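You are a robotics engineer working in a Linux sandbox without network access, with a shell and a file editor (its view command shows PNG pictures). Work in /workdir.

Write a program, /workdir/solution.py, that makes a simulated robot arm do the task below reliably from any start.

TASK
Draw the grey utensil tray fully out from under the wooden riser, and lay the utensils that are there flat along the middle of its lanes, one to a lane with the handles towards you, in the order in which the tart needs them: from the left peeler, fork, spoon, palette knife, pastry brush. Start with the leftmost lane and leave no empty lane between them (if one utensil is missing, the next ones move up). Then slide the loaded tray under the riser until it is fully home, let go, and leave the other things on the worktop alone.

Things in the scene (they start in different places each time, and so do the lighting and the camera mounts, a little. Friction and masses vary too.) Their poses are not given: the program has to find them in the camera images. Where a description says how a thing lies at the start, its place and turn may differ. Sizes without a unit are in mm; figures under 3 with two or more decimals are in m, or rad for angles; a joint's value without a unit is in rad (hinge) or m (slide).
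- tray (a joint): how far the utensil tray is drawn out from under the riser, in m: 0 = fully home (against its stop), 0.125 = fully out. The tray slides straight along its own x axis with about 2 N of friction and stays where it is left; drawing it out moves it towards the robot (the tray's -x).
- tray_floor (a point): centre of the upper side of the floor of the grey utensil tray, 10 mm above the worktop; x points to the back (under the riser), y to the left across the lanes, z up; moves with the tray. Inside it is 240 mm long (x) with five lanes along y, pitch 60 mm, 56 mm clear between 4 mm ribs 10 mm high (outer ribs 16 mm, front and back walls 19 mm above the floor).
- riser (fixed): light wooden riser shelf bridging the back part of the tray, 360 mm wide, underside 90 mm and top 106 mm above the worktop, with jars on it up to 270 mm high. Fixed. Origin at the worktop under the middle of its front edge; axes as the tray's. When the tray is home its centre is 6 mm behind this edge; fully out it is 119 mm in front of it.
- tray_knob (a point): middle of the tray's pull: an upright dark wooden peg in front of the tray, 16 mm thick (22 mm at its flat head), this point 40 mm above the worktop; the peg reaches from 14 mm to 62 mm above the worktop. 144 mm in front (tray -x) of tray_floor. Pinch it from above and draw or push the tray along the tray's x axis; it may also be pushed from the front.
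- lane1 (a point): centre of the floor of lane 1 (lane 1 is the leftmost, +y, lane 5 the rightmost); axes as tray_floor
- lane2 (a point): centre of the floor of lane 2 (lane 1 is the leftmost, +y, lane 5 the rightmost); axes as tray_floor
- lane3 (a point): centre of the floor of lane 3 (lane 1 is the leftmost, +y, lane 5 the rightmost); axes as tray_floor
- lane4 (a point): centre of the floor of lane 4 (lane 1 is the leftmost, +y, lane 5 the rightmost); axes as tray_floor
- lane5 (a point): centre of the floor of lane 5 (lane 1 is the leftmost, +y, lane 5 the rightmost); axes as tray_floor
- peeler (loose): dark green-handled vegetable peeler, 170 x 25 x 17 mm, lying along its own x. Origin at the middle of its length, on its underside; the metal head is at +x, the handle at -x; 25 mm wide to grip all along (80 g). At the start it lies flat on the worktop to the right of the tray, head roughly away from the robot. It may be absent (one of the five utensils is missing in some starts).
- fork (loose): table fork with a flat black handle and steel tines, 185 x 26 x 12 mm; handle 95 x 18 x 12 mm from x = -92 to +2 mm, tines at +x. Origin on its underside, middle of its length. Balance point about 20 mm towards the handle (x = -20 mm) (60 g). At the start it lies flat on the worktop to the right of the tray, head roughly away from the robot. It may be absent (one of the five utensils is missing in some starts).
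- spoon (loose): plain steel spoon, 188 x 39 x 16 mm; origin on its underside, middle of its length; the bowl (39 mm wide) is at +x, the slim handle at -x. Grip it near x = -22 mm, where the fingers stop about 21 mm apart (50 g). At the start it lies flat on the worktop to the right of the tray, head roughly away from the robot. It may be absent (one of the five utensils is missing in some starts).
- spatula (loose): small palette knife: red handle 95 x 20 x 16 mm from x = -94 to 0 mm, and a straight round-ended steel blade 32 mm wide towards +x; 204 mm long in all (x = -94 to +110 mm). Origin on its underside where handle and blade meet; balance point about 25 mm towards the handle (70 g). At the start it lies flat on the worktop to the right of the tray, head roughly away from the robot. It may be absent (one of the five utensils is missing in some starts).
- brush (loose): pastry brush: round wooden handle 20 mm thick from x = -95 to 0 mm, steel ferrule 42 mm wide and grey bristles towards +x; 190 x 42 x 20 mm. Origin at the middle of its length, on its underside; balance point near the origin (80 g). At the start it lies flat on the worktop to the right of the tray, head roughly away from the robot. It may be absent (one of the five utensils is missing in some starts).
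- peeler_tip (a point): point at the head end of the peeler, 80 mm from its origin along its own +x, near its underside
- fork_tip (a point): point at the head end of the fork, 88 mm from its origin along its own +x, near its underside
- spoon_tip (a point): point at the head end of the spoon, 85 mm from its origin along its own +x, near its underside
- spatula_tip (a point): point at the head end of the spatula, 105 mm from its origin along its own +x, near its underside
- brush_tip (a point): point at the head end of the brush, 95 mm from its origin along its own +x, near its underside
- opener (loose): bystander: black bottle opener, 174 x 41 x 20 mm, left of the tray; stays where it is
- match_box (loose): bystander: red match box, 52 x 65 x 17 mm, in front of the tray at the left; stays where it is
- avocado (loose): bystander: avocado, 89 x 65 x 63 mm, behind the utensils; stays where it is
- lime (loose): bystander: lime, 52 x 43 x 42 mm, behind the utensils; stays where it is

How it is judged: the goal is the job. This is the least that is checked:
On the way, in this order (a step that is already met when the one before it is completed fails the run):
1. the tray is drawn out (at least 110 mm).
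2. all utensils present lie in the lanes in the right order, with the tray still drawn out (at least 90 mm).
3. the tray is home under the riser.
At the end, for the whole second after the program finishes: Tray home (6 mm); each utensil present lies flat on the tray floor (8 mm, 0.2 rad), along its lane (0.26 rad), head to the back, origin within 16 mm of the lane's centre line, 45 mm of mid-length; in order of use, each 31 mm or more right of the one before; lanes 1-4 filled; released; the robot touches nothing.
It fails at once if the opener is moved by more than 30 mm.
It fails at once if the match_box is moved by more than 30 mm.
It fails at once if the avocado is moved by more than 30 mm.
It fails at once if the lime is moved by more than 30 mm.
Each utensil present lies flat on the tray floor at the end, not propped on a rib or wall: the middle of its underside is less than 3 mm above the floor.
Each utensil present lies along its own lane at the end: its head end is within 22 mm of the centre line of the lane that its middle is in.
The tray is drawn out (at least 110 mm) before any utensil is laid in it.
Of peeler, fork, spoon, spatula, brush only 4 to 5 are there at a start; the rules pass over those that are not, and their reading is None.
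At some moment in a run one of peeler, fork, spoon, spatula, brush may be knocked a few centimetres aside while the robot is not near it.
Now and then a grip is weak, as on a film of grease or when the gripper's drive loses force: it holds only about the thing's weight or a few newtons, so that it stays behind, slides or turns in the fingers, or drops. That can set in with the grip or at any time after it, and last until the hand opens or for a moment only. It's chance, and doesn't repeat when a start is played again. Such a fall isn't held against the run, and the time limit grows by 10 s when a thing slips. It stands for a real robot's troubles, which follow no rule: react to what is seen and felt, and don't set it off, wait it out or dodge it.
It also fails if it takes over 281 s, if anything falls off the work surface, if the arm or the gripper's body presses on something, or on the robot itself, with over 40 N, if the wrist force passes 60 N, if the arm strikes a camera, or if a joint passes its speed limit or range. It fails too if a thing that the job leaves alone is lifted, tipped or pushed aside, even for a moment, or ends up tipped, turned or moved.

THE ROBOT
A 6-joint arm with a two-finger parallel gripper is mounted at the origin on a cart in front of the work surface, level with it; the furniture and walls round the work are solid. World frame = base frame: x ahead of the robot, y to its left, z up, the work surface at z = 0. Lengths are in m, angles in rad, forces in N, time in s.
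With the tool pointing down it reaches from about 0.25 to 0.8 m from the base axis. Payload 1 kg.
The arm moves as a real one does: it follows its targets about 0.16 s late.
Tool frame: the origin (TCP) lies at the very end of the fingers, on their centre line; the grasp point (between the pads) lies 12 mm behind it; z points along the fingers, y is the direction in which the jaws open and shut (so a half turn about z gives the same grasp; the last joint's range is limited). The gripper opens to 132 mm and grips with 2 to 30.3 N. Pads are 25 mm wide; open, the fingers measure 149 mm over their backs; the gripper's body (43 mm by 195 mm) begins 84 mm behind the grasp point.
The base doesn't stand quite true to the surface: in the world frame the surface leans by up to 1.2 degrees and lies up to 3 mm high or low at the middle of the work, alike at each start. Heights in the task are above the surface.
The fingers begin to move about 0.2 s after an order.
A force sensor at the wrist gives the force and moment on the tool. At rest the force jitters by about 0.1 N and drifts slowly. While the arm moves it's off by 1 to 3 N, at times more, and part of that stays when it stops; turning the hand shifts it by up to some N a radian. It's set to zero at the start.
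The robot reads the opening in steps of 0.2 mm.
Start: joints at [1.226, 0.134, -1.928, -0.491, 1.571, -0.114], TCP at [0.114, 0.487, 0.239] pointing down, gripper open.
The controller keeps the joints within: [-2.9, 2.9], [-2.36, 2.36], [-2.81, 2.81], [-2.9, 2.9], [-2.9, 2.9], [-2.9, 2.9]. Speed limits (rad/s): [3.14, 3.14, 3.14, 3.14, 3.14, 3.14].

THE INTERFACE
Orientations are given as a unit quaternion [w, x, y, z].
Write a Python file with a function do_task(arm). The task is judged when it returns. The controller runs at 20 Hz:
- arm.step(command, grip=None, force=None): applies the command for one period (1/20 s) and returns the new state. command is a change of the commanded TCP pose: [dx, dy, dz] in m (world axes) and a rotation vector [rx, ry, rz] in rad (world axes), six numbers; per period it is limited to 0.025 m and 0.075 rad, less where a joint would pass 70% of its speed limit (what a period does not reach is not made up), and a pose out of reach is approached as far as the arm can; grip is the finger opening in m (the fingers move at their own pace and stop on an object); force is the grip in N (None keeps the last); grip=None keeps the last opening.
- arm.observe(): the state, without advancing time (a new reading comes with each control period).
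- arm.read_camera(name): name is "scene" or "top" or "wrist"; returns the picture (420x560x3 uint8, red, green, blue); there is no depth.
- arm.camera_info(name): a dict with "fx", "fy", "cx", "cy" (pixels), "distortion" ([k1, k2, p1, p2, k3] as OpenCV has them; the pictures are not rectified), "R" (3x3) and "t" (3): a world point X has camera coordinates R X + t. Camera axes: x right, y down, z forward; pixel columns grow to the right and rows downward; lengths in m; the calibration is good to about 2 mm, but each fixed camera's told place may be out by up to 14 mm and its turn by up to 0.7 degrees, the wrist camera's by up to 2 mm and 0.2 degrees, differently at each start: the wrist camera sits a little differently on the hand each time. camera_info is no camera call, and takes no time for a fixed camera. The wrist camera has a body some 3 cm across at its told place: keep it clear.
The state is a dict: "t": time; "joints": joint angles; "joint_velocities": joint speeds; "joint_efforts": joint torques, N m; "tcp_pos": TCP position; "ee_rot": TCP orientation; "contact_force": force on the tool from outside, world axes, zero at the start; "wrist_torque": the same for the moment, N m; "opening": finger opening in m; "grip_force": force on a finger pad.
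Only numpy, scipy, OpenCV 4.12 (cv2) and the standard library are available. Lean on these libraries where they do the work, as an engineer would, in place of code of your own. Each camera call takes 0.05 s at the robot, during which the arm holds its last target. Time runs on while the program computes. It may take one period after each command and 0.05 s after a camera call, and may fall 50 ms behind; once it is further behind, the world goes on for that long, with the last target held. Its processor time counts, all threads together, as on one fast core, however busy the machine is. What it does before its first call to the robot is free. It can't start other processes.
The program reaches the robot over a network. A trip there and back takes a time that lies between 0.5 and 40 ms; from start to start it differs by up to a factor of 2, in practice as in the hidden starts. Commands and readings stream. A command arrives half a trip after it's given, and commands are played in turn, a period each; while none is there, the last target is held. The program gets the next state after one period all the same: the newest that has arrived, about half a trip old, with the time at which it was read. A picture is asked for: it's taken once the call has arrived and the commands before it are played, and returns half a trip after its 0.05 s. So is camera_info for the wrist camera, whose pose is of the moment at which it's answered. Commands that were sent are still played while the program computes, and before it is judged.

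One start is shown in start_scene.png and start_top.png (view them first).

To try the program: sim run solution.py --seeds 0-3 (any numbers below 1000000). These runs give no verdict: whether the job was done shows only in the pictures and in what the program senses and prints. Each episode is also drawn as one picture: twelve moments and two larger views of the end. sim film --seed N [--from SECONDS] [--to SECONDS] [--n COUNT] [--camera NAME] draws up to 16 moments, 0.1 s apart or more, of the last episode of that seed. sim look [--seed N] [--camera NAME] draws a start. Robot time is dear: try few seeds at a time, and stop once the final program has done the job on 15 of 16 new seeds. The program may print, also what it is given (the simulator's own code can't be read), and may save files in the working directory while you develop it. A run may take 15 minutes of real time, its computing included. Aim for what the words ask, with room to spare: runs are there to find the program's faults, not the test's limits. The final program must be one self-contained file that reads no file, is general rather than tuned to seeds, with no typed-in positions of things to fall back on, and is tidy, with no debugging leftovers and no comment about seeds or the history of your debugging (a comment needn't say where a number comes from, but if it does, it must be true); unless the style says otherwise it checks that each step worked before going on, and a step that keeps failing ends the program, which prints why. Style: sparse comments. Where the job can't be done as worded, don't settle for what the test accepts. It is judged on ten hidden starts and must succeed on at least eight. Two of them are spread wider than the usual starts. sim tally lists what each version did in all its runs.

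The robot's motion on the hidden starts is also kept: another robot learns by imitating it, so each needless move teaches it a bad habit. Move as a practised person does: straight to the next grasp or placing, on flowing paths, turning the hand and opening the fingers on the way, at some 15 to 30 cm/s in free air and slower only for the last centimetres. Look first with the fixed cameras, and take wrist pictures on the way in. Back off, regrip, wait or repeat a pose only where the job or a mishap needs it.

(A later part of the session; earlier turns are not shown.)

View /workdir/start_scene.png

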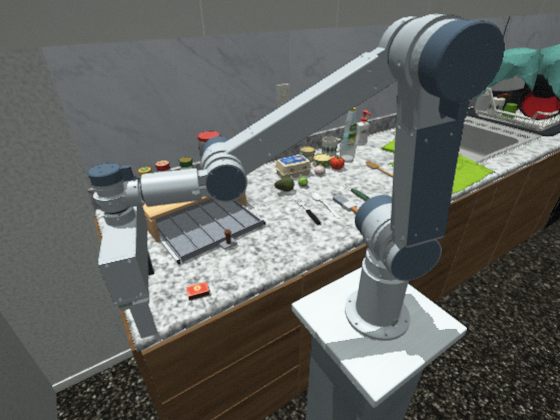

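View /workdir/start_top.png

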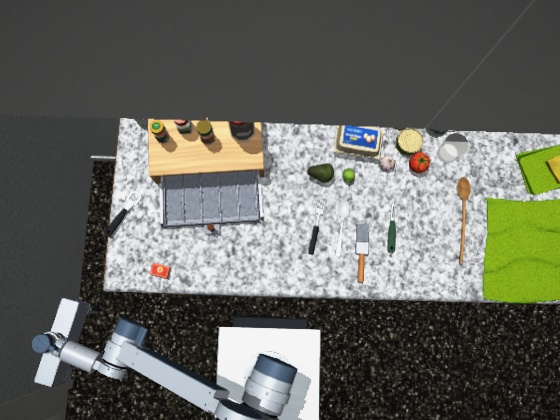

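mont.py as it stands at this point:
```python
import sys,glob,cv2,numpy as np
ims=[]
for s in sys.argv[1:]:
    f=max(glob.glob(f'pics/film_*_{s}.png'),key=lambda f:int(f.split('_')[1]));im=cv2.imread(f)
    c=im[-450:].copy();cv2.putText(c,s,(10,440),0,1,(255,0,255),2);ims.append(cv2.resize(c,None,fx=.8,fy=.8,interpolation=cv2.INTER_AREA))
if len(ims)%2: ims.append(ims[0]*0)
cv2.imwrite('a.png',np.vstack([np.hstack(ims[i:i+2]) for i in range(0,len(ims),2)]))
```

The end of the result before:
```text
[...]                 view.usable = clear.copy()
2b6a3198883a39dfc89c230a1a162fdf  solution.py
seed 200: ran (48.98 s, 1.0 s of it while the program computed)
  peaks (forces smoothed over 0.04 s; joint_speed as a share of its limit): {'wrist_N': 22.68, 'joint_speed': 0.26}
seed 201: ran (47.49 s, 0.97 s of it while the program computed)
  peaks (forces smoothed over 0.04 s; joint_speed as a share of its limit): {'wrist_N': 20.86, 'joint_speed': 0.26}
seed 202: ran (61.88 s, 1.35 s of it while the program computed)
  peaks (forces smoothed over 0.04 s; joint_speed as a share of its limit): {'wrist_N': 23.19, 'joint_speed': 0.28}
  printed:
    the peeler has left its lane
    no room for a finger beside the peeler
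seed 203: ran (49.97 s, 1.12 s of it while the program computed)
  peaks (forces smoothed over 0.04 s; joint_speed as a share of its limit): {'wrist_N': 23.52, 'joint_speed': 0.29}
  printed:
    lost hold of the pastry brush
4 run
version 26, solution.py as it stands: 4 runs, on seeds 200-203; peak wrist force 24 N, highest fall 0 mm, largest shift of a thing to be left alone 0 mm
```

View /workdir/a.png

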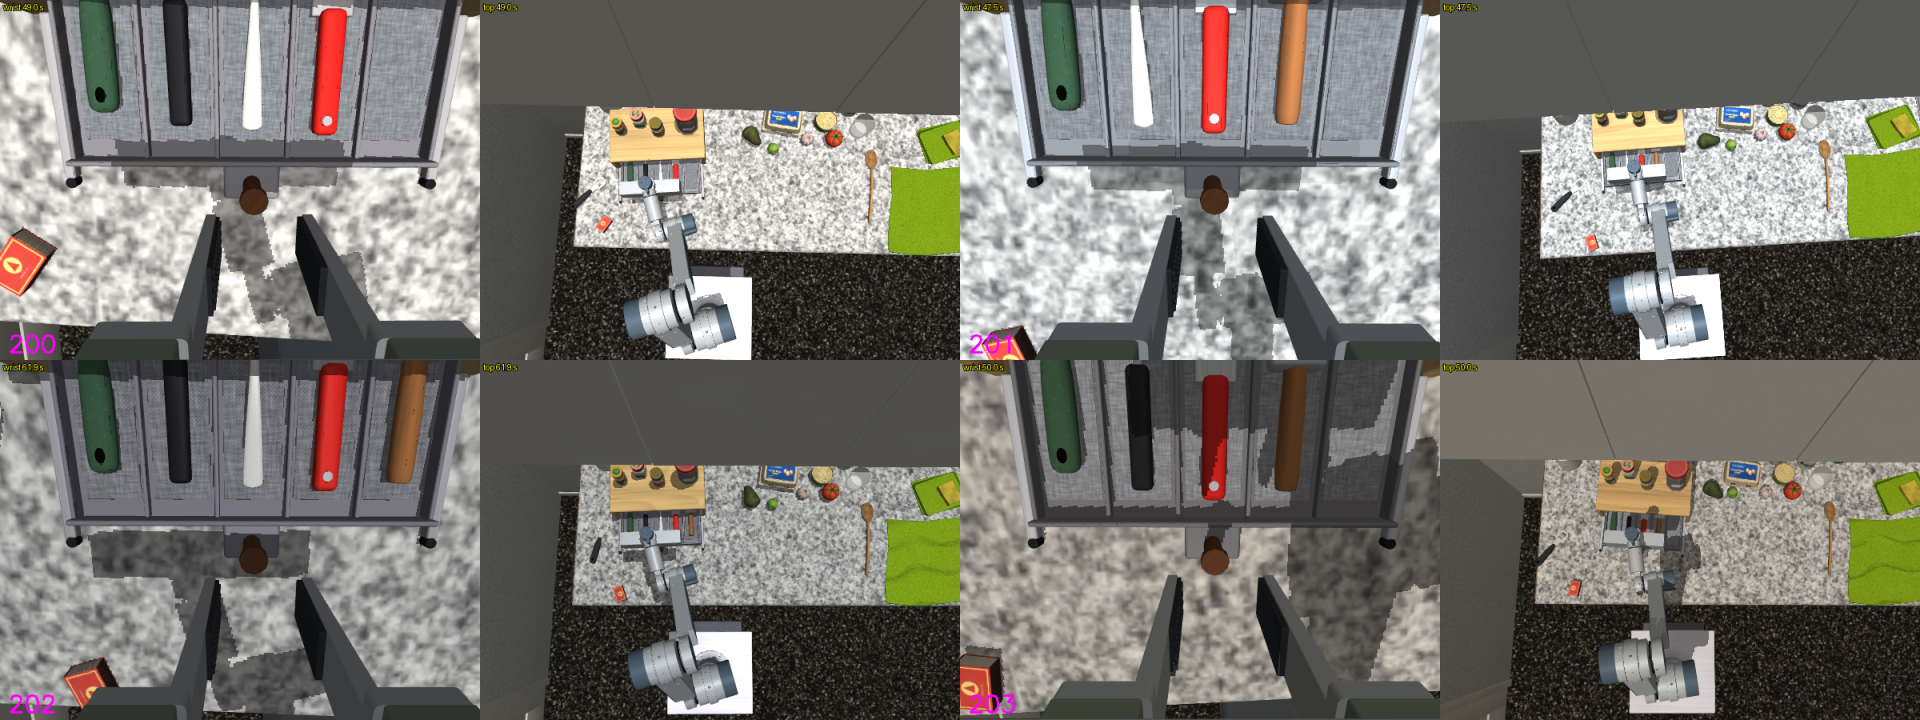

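```bash
cd /workdir && sim run solution.py --seeds 204-209 | grep -v drawn | sed "s,peaks.*limit):,," | tee -a fin.log; python3 mont.py 204 205 206 207 208 209; sim tally | tail -1
```

View /workdir/a.png

```text
seed 204: ran (66.87 s, 1.43 s of it while the program computed)
   {'wrist_N': 23.85, 'joint_speed': 0.31}
  printed:
    the peeler has left its lane
seed 205: ran (60.31 s, 1.25 s of it while the program computed)
   {'wrist_N': 24.51, 'joint_speed': 0.3}
  printed:
    the peeler has left its lane
seed 206: ran (49.8 s, 1.06 s of it while the program computed)
   {'wrist_N': 24.01, 'joint_speed': 0.26}
seed 207: ran (52.79 s, 1.04 s of it while the program computed)
   {'wrist_N': 25.13, 'joint_speed': 0.24}
  printed:
    lost hold of the pastry brush
seed 208: ran (57.92 s, 1.14 s of it while the program computed)
   {'wrist_N': 26.0, 'joint_speed': 0.25}
seed 209: ran (58.84 s, 1.07 s of it while the program computed)
   {'wrist_N': 21.51, 'joint_speed': 0.29}
  printed:
    lost hold of the fork
6 run
version 26, solution.py as it stands: 10 runs, on seeds 200-209; peak wrist force 26 N, highest fall 0 mm, largest shift of a thing to be left alone 0 mm
```

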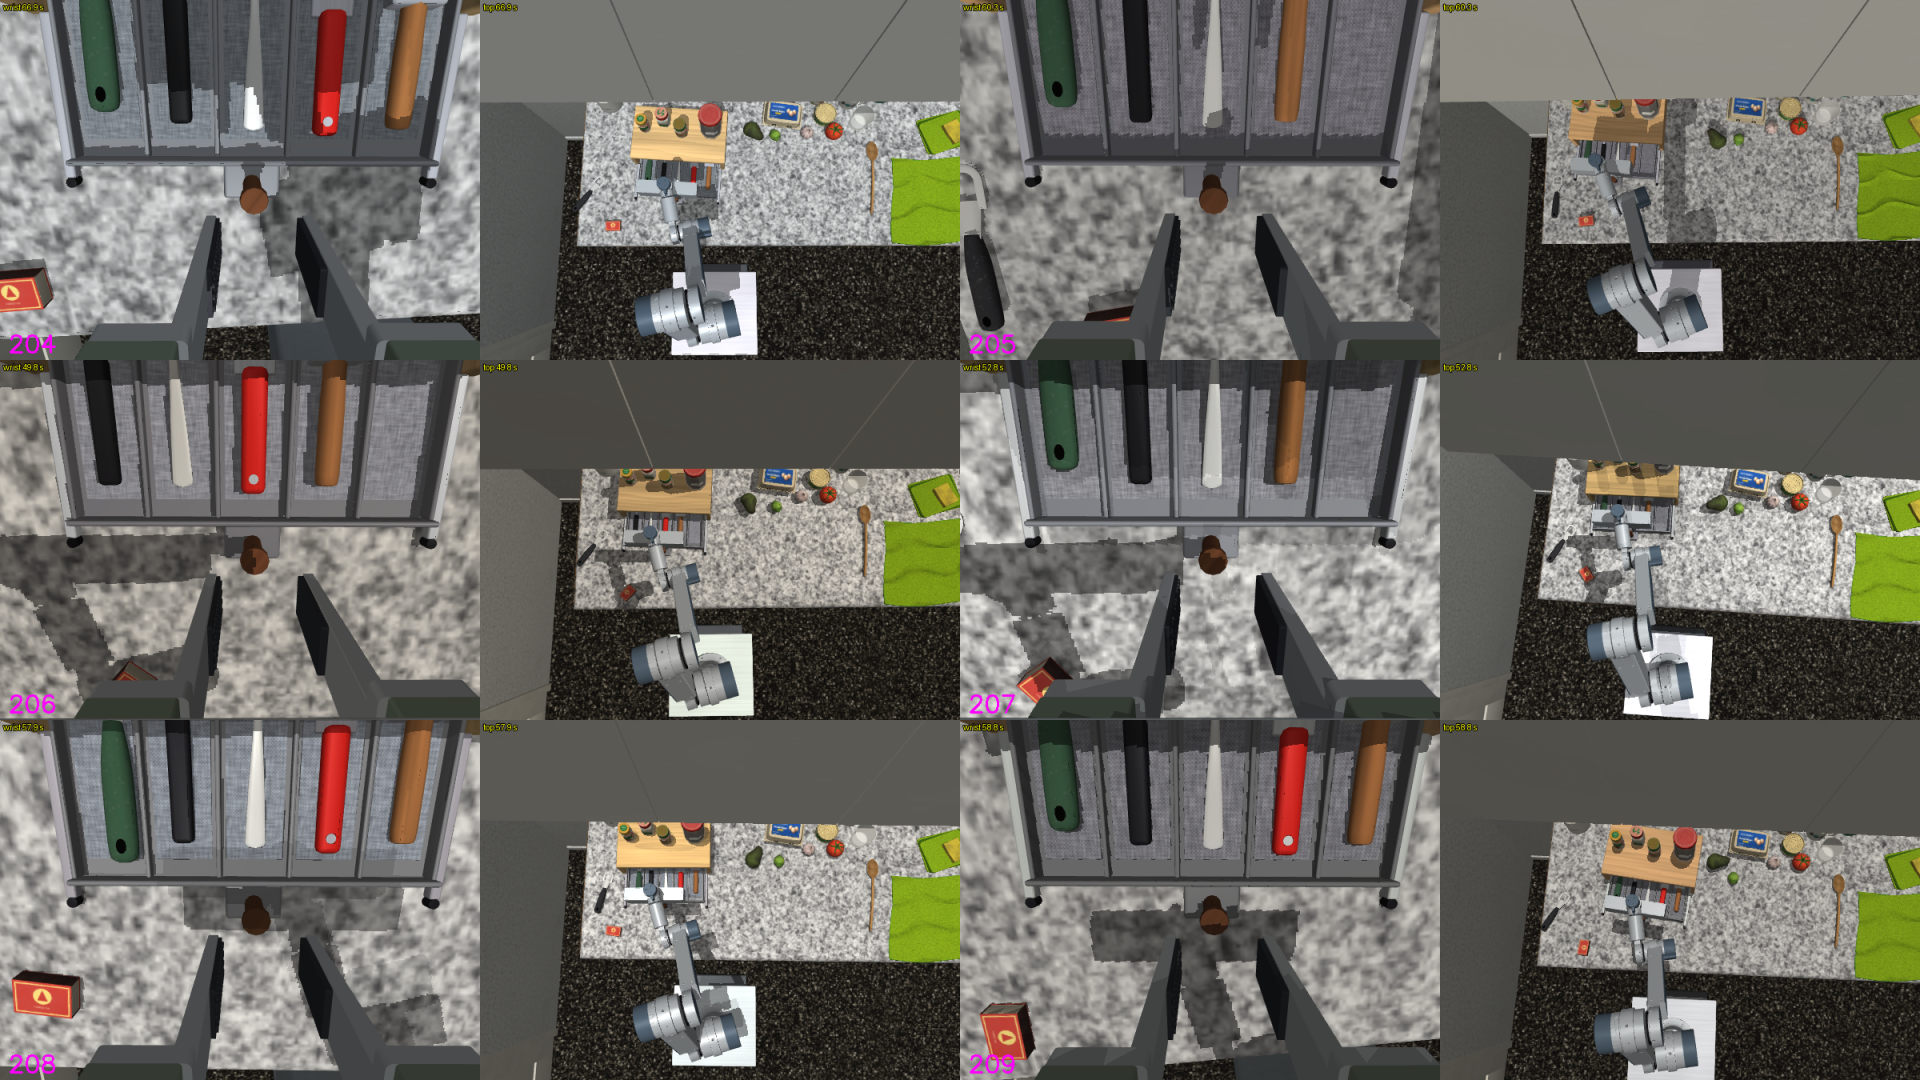

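```bash
cd /workdir && sim film --seed 204 --from 12 --to 57 --n 16 --camera top; sim film --seed 205 --from 12 --to 50 --n 16 --camera top; sim film --seed 208 --from 12 --to 52 --n 16 --camera top; python3 - <<'E'
import cv2,glob,numpy as np
rows=[]
for s in (204,205,208):
    im=cv2.imread(max(glob.glob(f'/workdir/pics/part_*_{s}.png')))
    t=[im[r*225:(r+1)*225,c*300:(c+1)*300] for r in range(4) for c in range(4)]
    t=[np.vstack([cv2.resize(x[0:12,0:60],(240,30)),cv2.resize(x[75:145,80:160],(240,210),interpolation=cv2.INTER_CUBIC)]) for x in t]
    rows+=[np.hstack(t[:8]),np.hstack(t[8:])]
cv2.imwrite('/workdir/b.png',np.vstack(rows))
E
```

View /workdir/b.png

```text
picture: /workdir/pics/part_5_204.png
picture: /workdir/pics/part_6_205.png
picture: /workdir/pics/part_7_208.png
```

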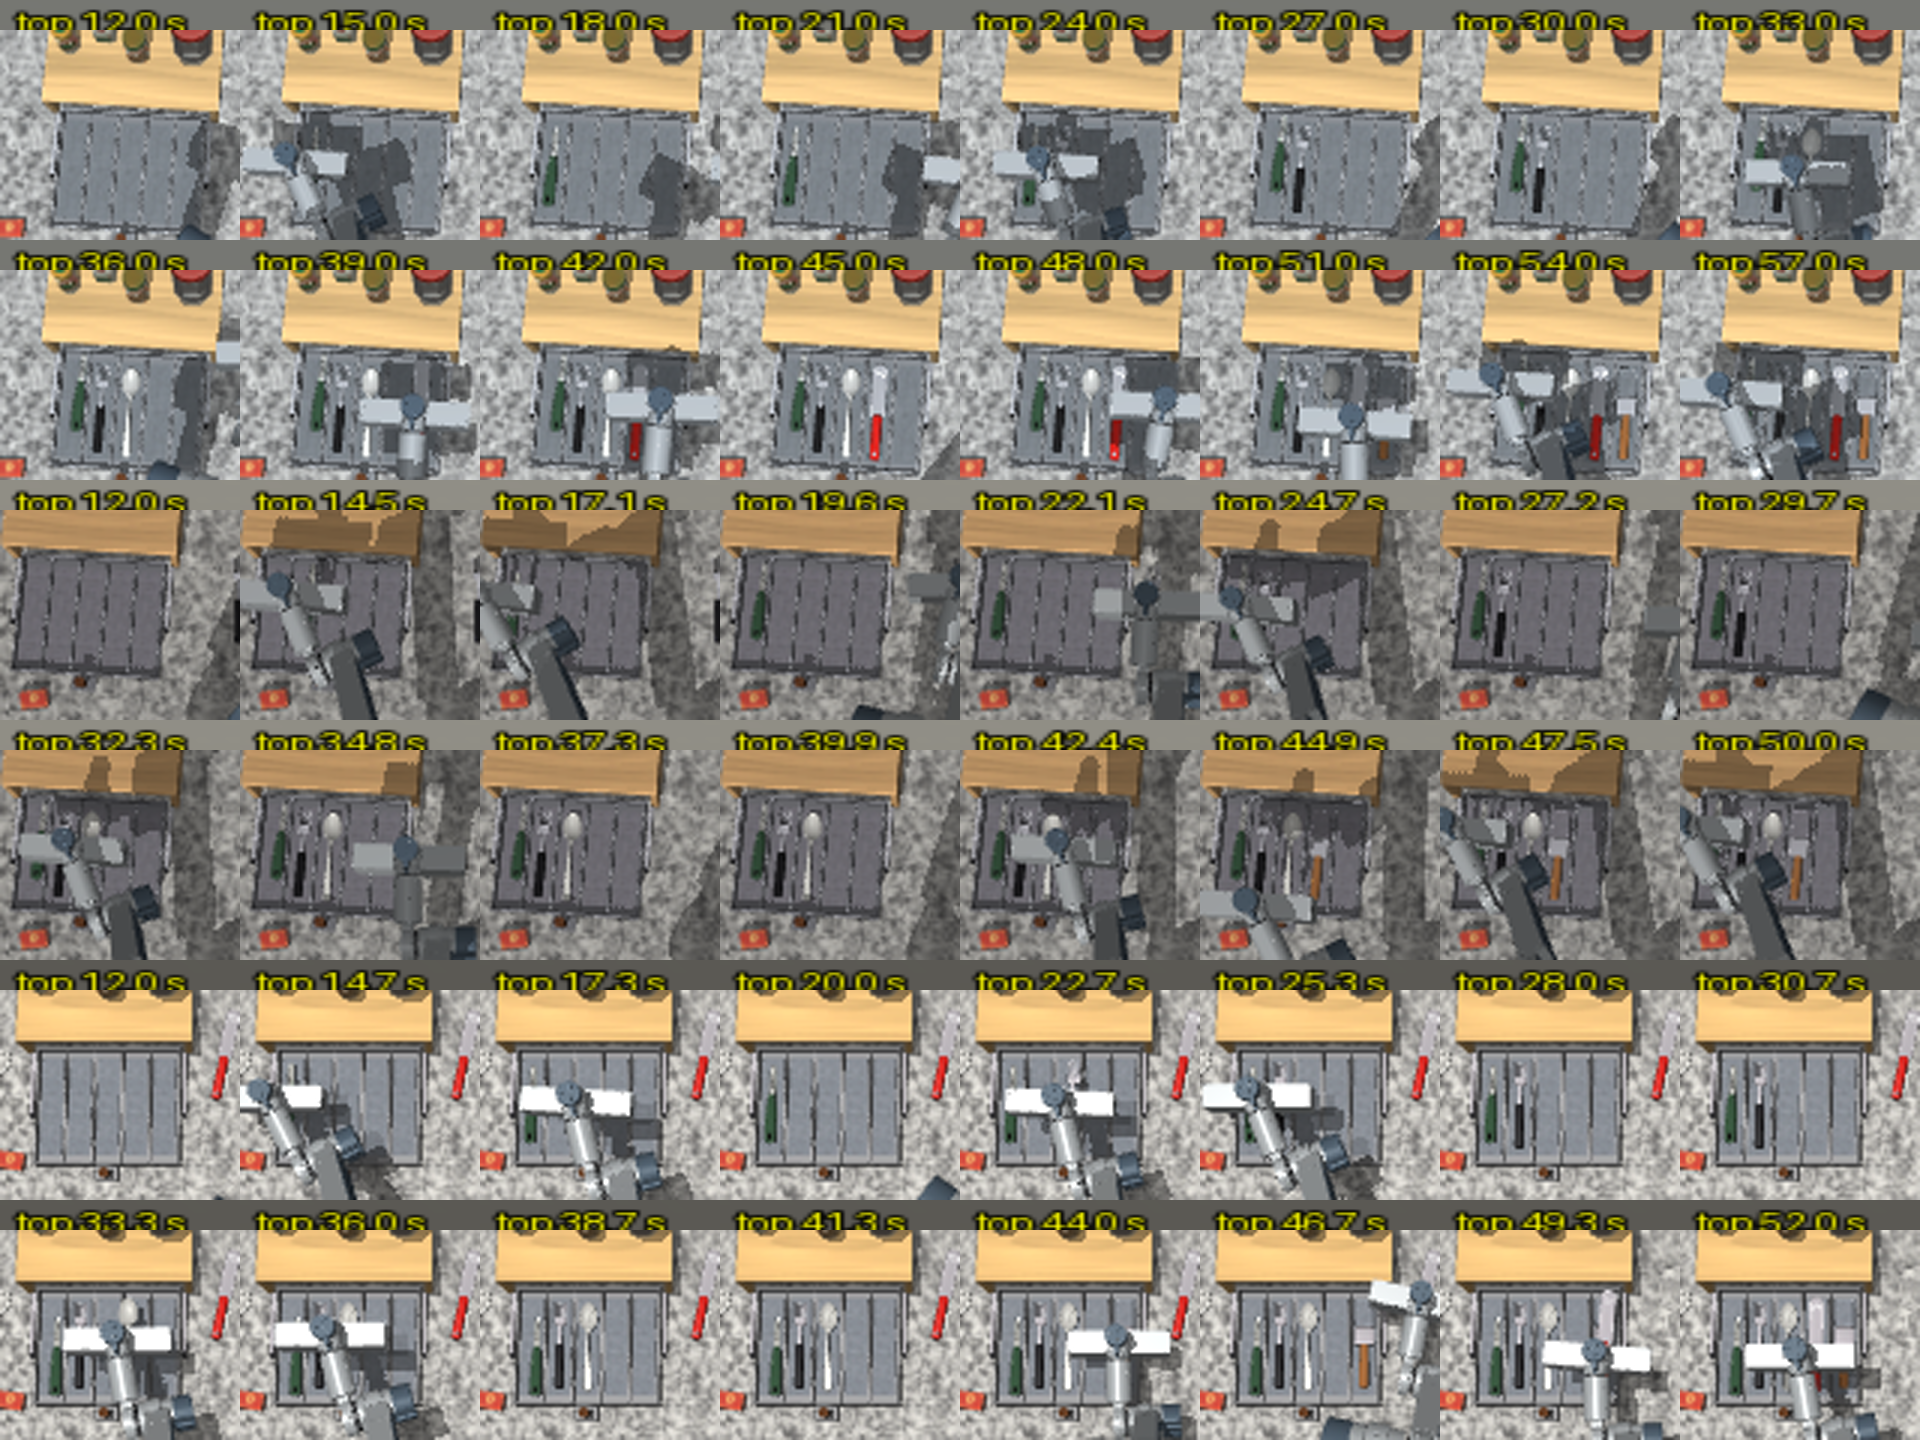

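```bash
cd /workdir && sim run solution.py --seeds 210-215 | grep -v drawn | sed "s,peaks.*limit):,," | tee -a fin.log; python3 mont.py 210 211 212 213 214 215; sim tally | tail -1; md5sum solution.py
```

View /workdir/a.png

```text
seed 210: ran (48.62 s, 1.03 s of it while the program computed)
   {'wrist_N': 22.69, 'joint_speed': 0.25}
seed 211: ran (57.83 s, 1.23 s of it while the program computed)
   {'wrist_N': 24.06, 'joint_speed': 0.27}
seed 212: ran (55.63 s, 1.07 s of it while the program computed)
   {'wrist_N': 23.97, 'joint_speed': 0.21}
seed 213: ran (49.48 s, 0.97 s of it while the program computed)
   {'wrist_N': 21.07, 'joint_speed': 0.26}
seed 214: ran (55.98 s, 1.27 s of it while the program computed)
   {'wrist_N': 23.11, 'joint_speed': 0.26}
seed 215: ran (48.69 s, 1.02 s of it while the program computed)
   {'wrist_N': 24.69, 'joint_speed': 0.23}
6 run
version 26, solution.py as it stands: 16 runs, on seeds 200-215; peak wrist force 26 N, highest fall 0 mm, largest shift of a thing to be left alone 0 mm
2b6a3198883a39dfc89c230a1a162fdf  solution.py
```

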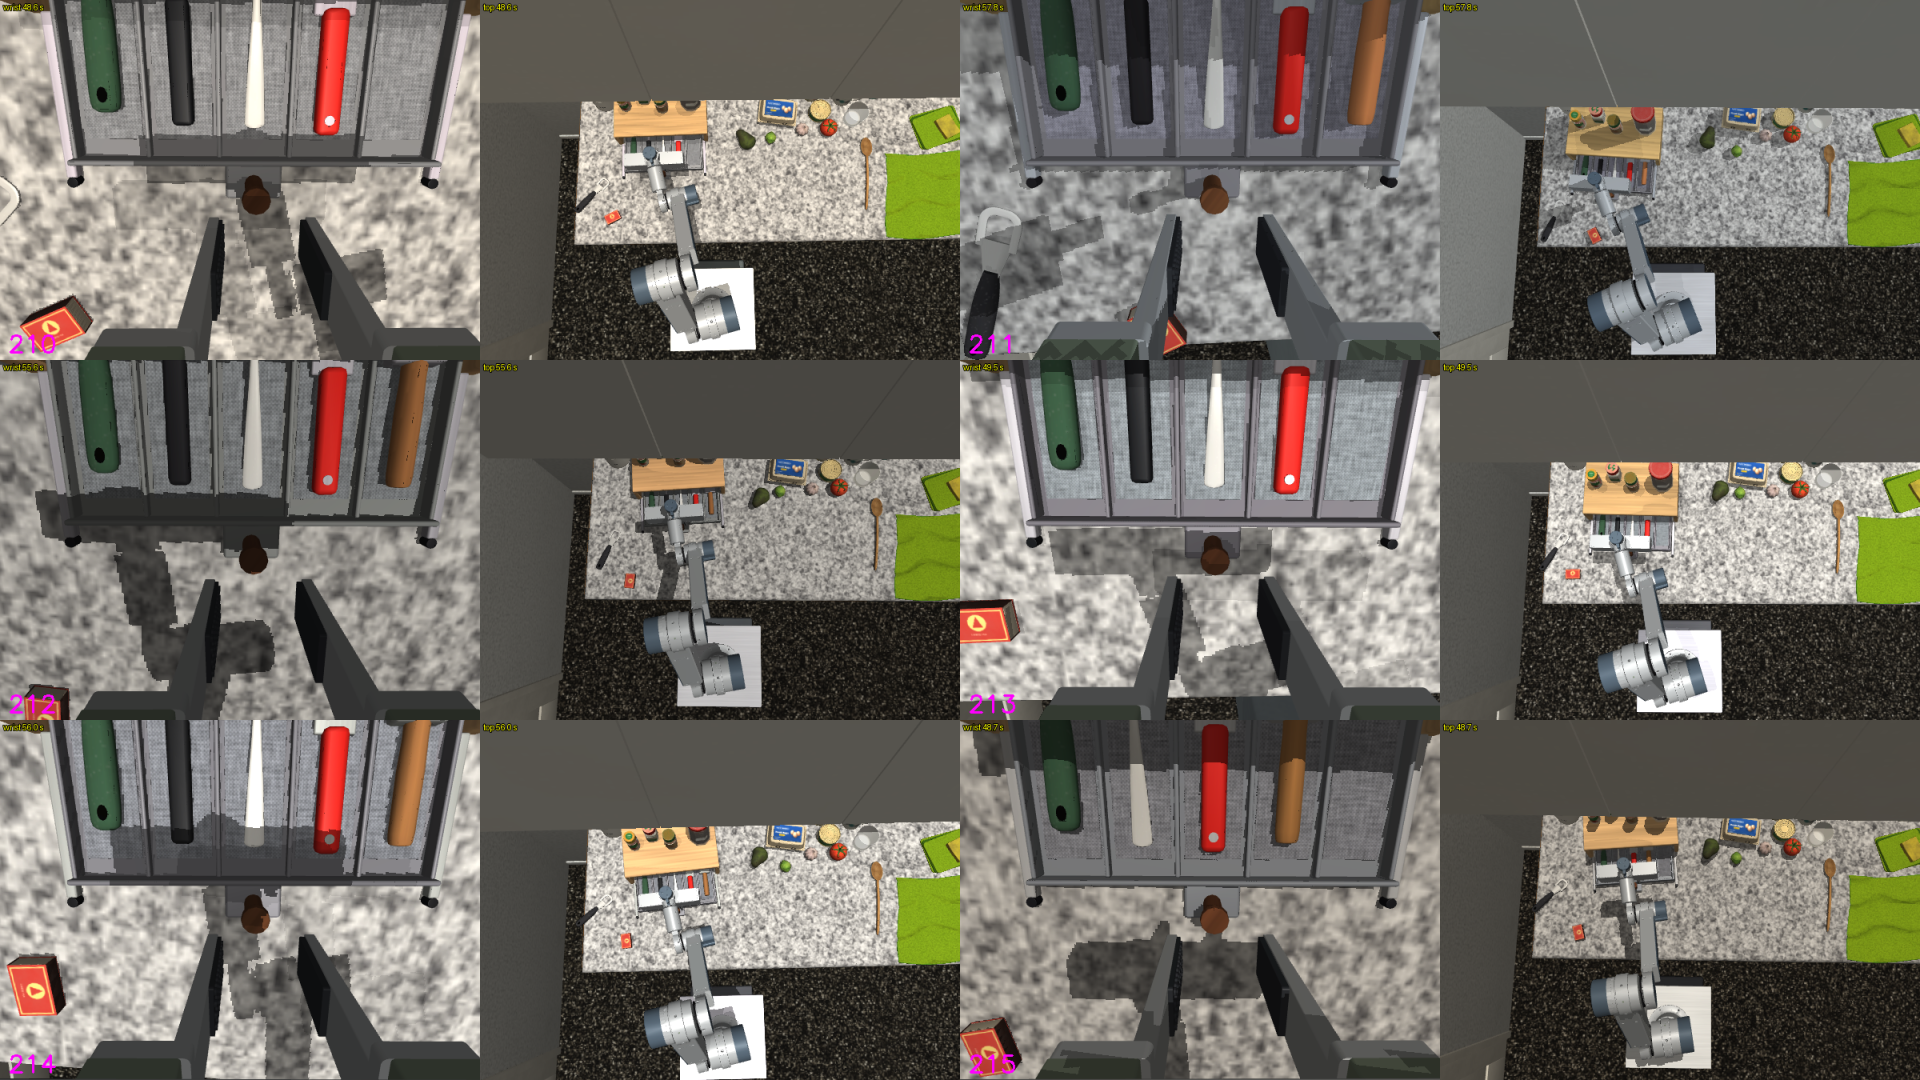

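```bash
cd /workdir && python3 - <<'E'
import cv2,glob
im=cv2.imread(glob.glob('pics/film_*_203.png')[0])[-450:,600:]
cv2.imwrite('b.png',cv2.resize(im[120:320,130:560],None,fx=3.5,fy=3.5,interpolation=cv2.INTER_CUBIC))
E
grep -nE "seed|debug|open\(|import " solution.py; grep -n "#" solution.py | cut -c1-130
```

View /workdir/b.png

```text
6:from dataclasses import dataclass
7:from functools import lru_cache, partial
8:from itertools import product
9:from typing import Callable
11:import cv2
12:import numpy as np
13:from scipy.spatial.transform import Rotation
17:# The worktop in the base frame, measured by touch.
22:PICTURE_AGE = 0.053         # of a picture, against the state that comes with it
25:LEAN = 0.68                 # past the angle at which a utensil on its edge topples
28:TIP_GAP = 0.002             # fingertips above what a utensil lies on
30:EMPTY = 0.008               # the fingers shut further than this only on nothing
34:TRAY_HOME = 0.006           # tray centre behind the riser's edge
41:RAILS = (-0.145, 0.1, -0.172, 0.172)    # in the riser's frame
48:# ---------------------------------------------------------------- plane geometry
108:# ---------------------------------------------------------------- what things look like
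160:    painted: np.ndarray     # the part that has the telling colour
162:    height: float           # of the outline above what the thing lies on
163:    sure: float = 0.9       # a match that scores this much is believed
164:    depth: float = np.inf   # beyond this x the thing is not compared
171:    width: float            # between the fingers
173:    edgewise: Shape = None  # how it looks when it stands on its edge
215:# ---------------------------------------------------------------- finding them in a picture
274:SECTOR = 0.78               # most yaw that one match covers to either side
347:            # A handle looks the same end for end, so both ways round are compared closely.
378:# ---------------------------------------------------------------- moving the hand
550:# ---------------------------------------------------------------- the job
559:        self.poses = {}         # of the utensils that are there
581:    # ---- what is where
605:        # The clearest go first, so that none is taken for another as well.
678:        if item is SPOON:   # the fingers meet it along its convex hull
724:    # ---- handling utensils
875:            # A rib is in the fingers' way, so they take what stands out above it.
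928:        # The pads square up a straight handle; only the tapering spoon can sit askew.
1028:    # ---- handling the tray
1075:                # Sideways the pinch is the truth; what the camera sees otherwise is its mount's error.
```

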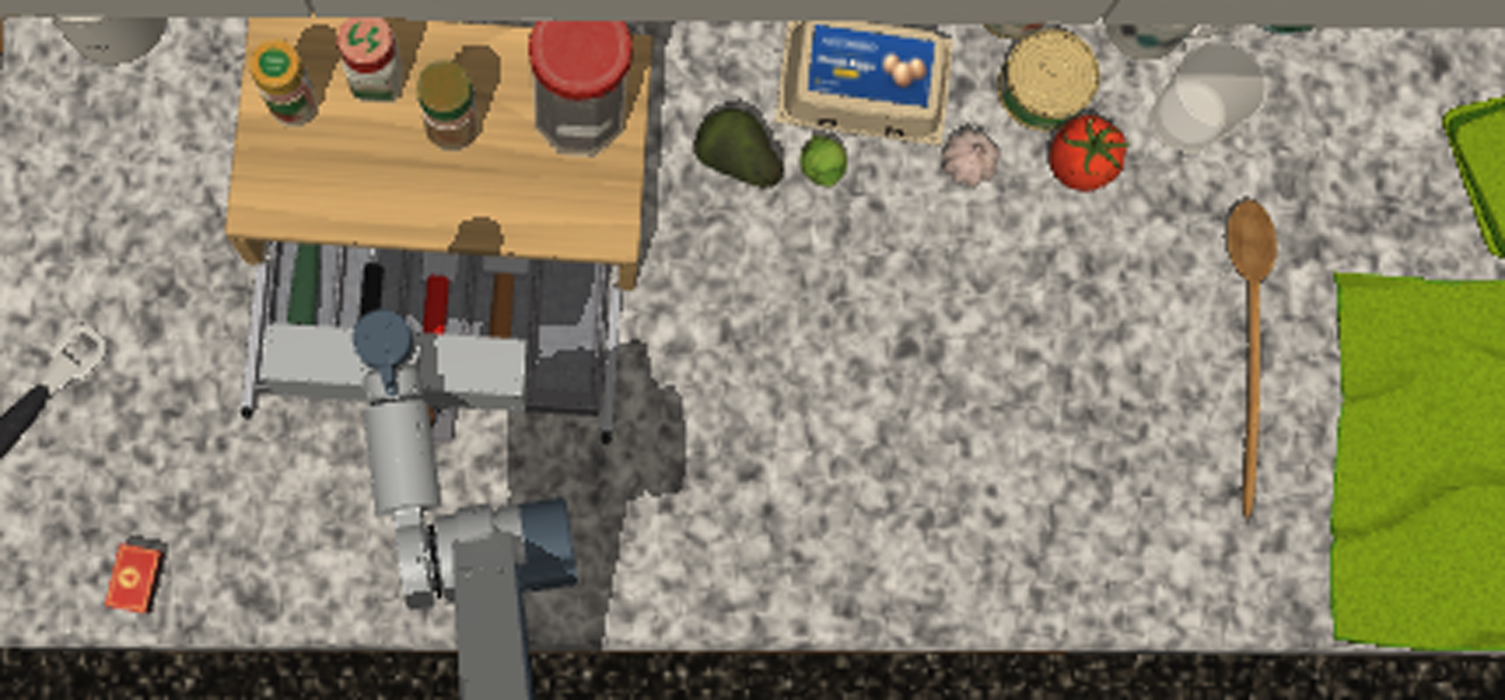

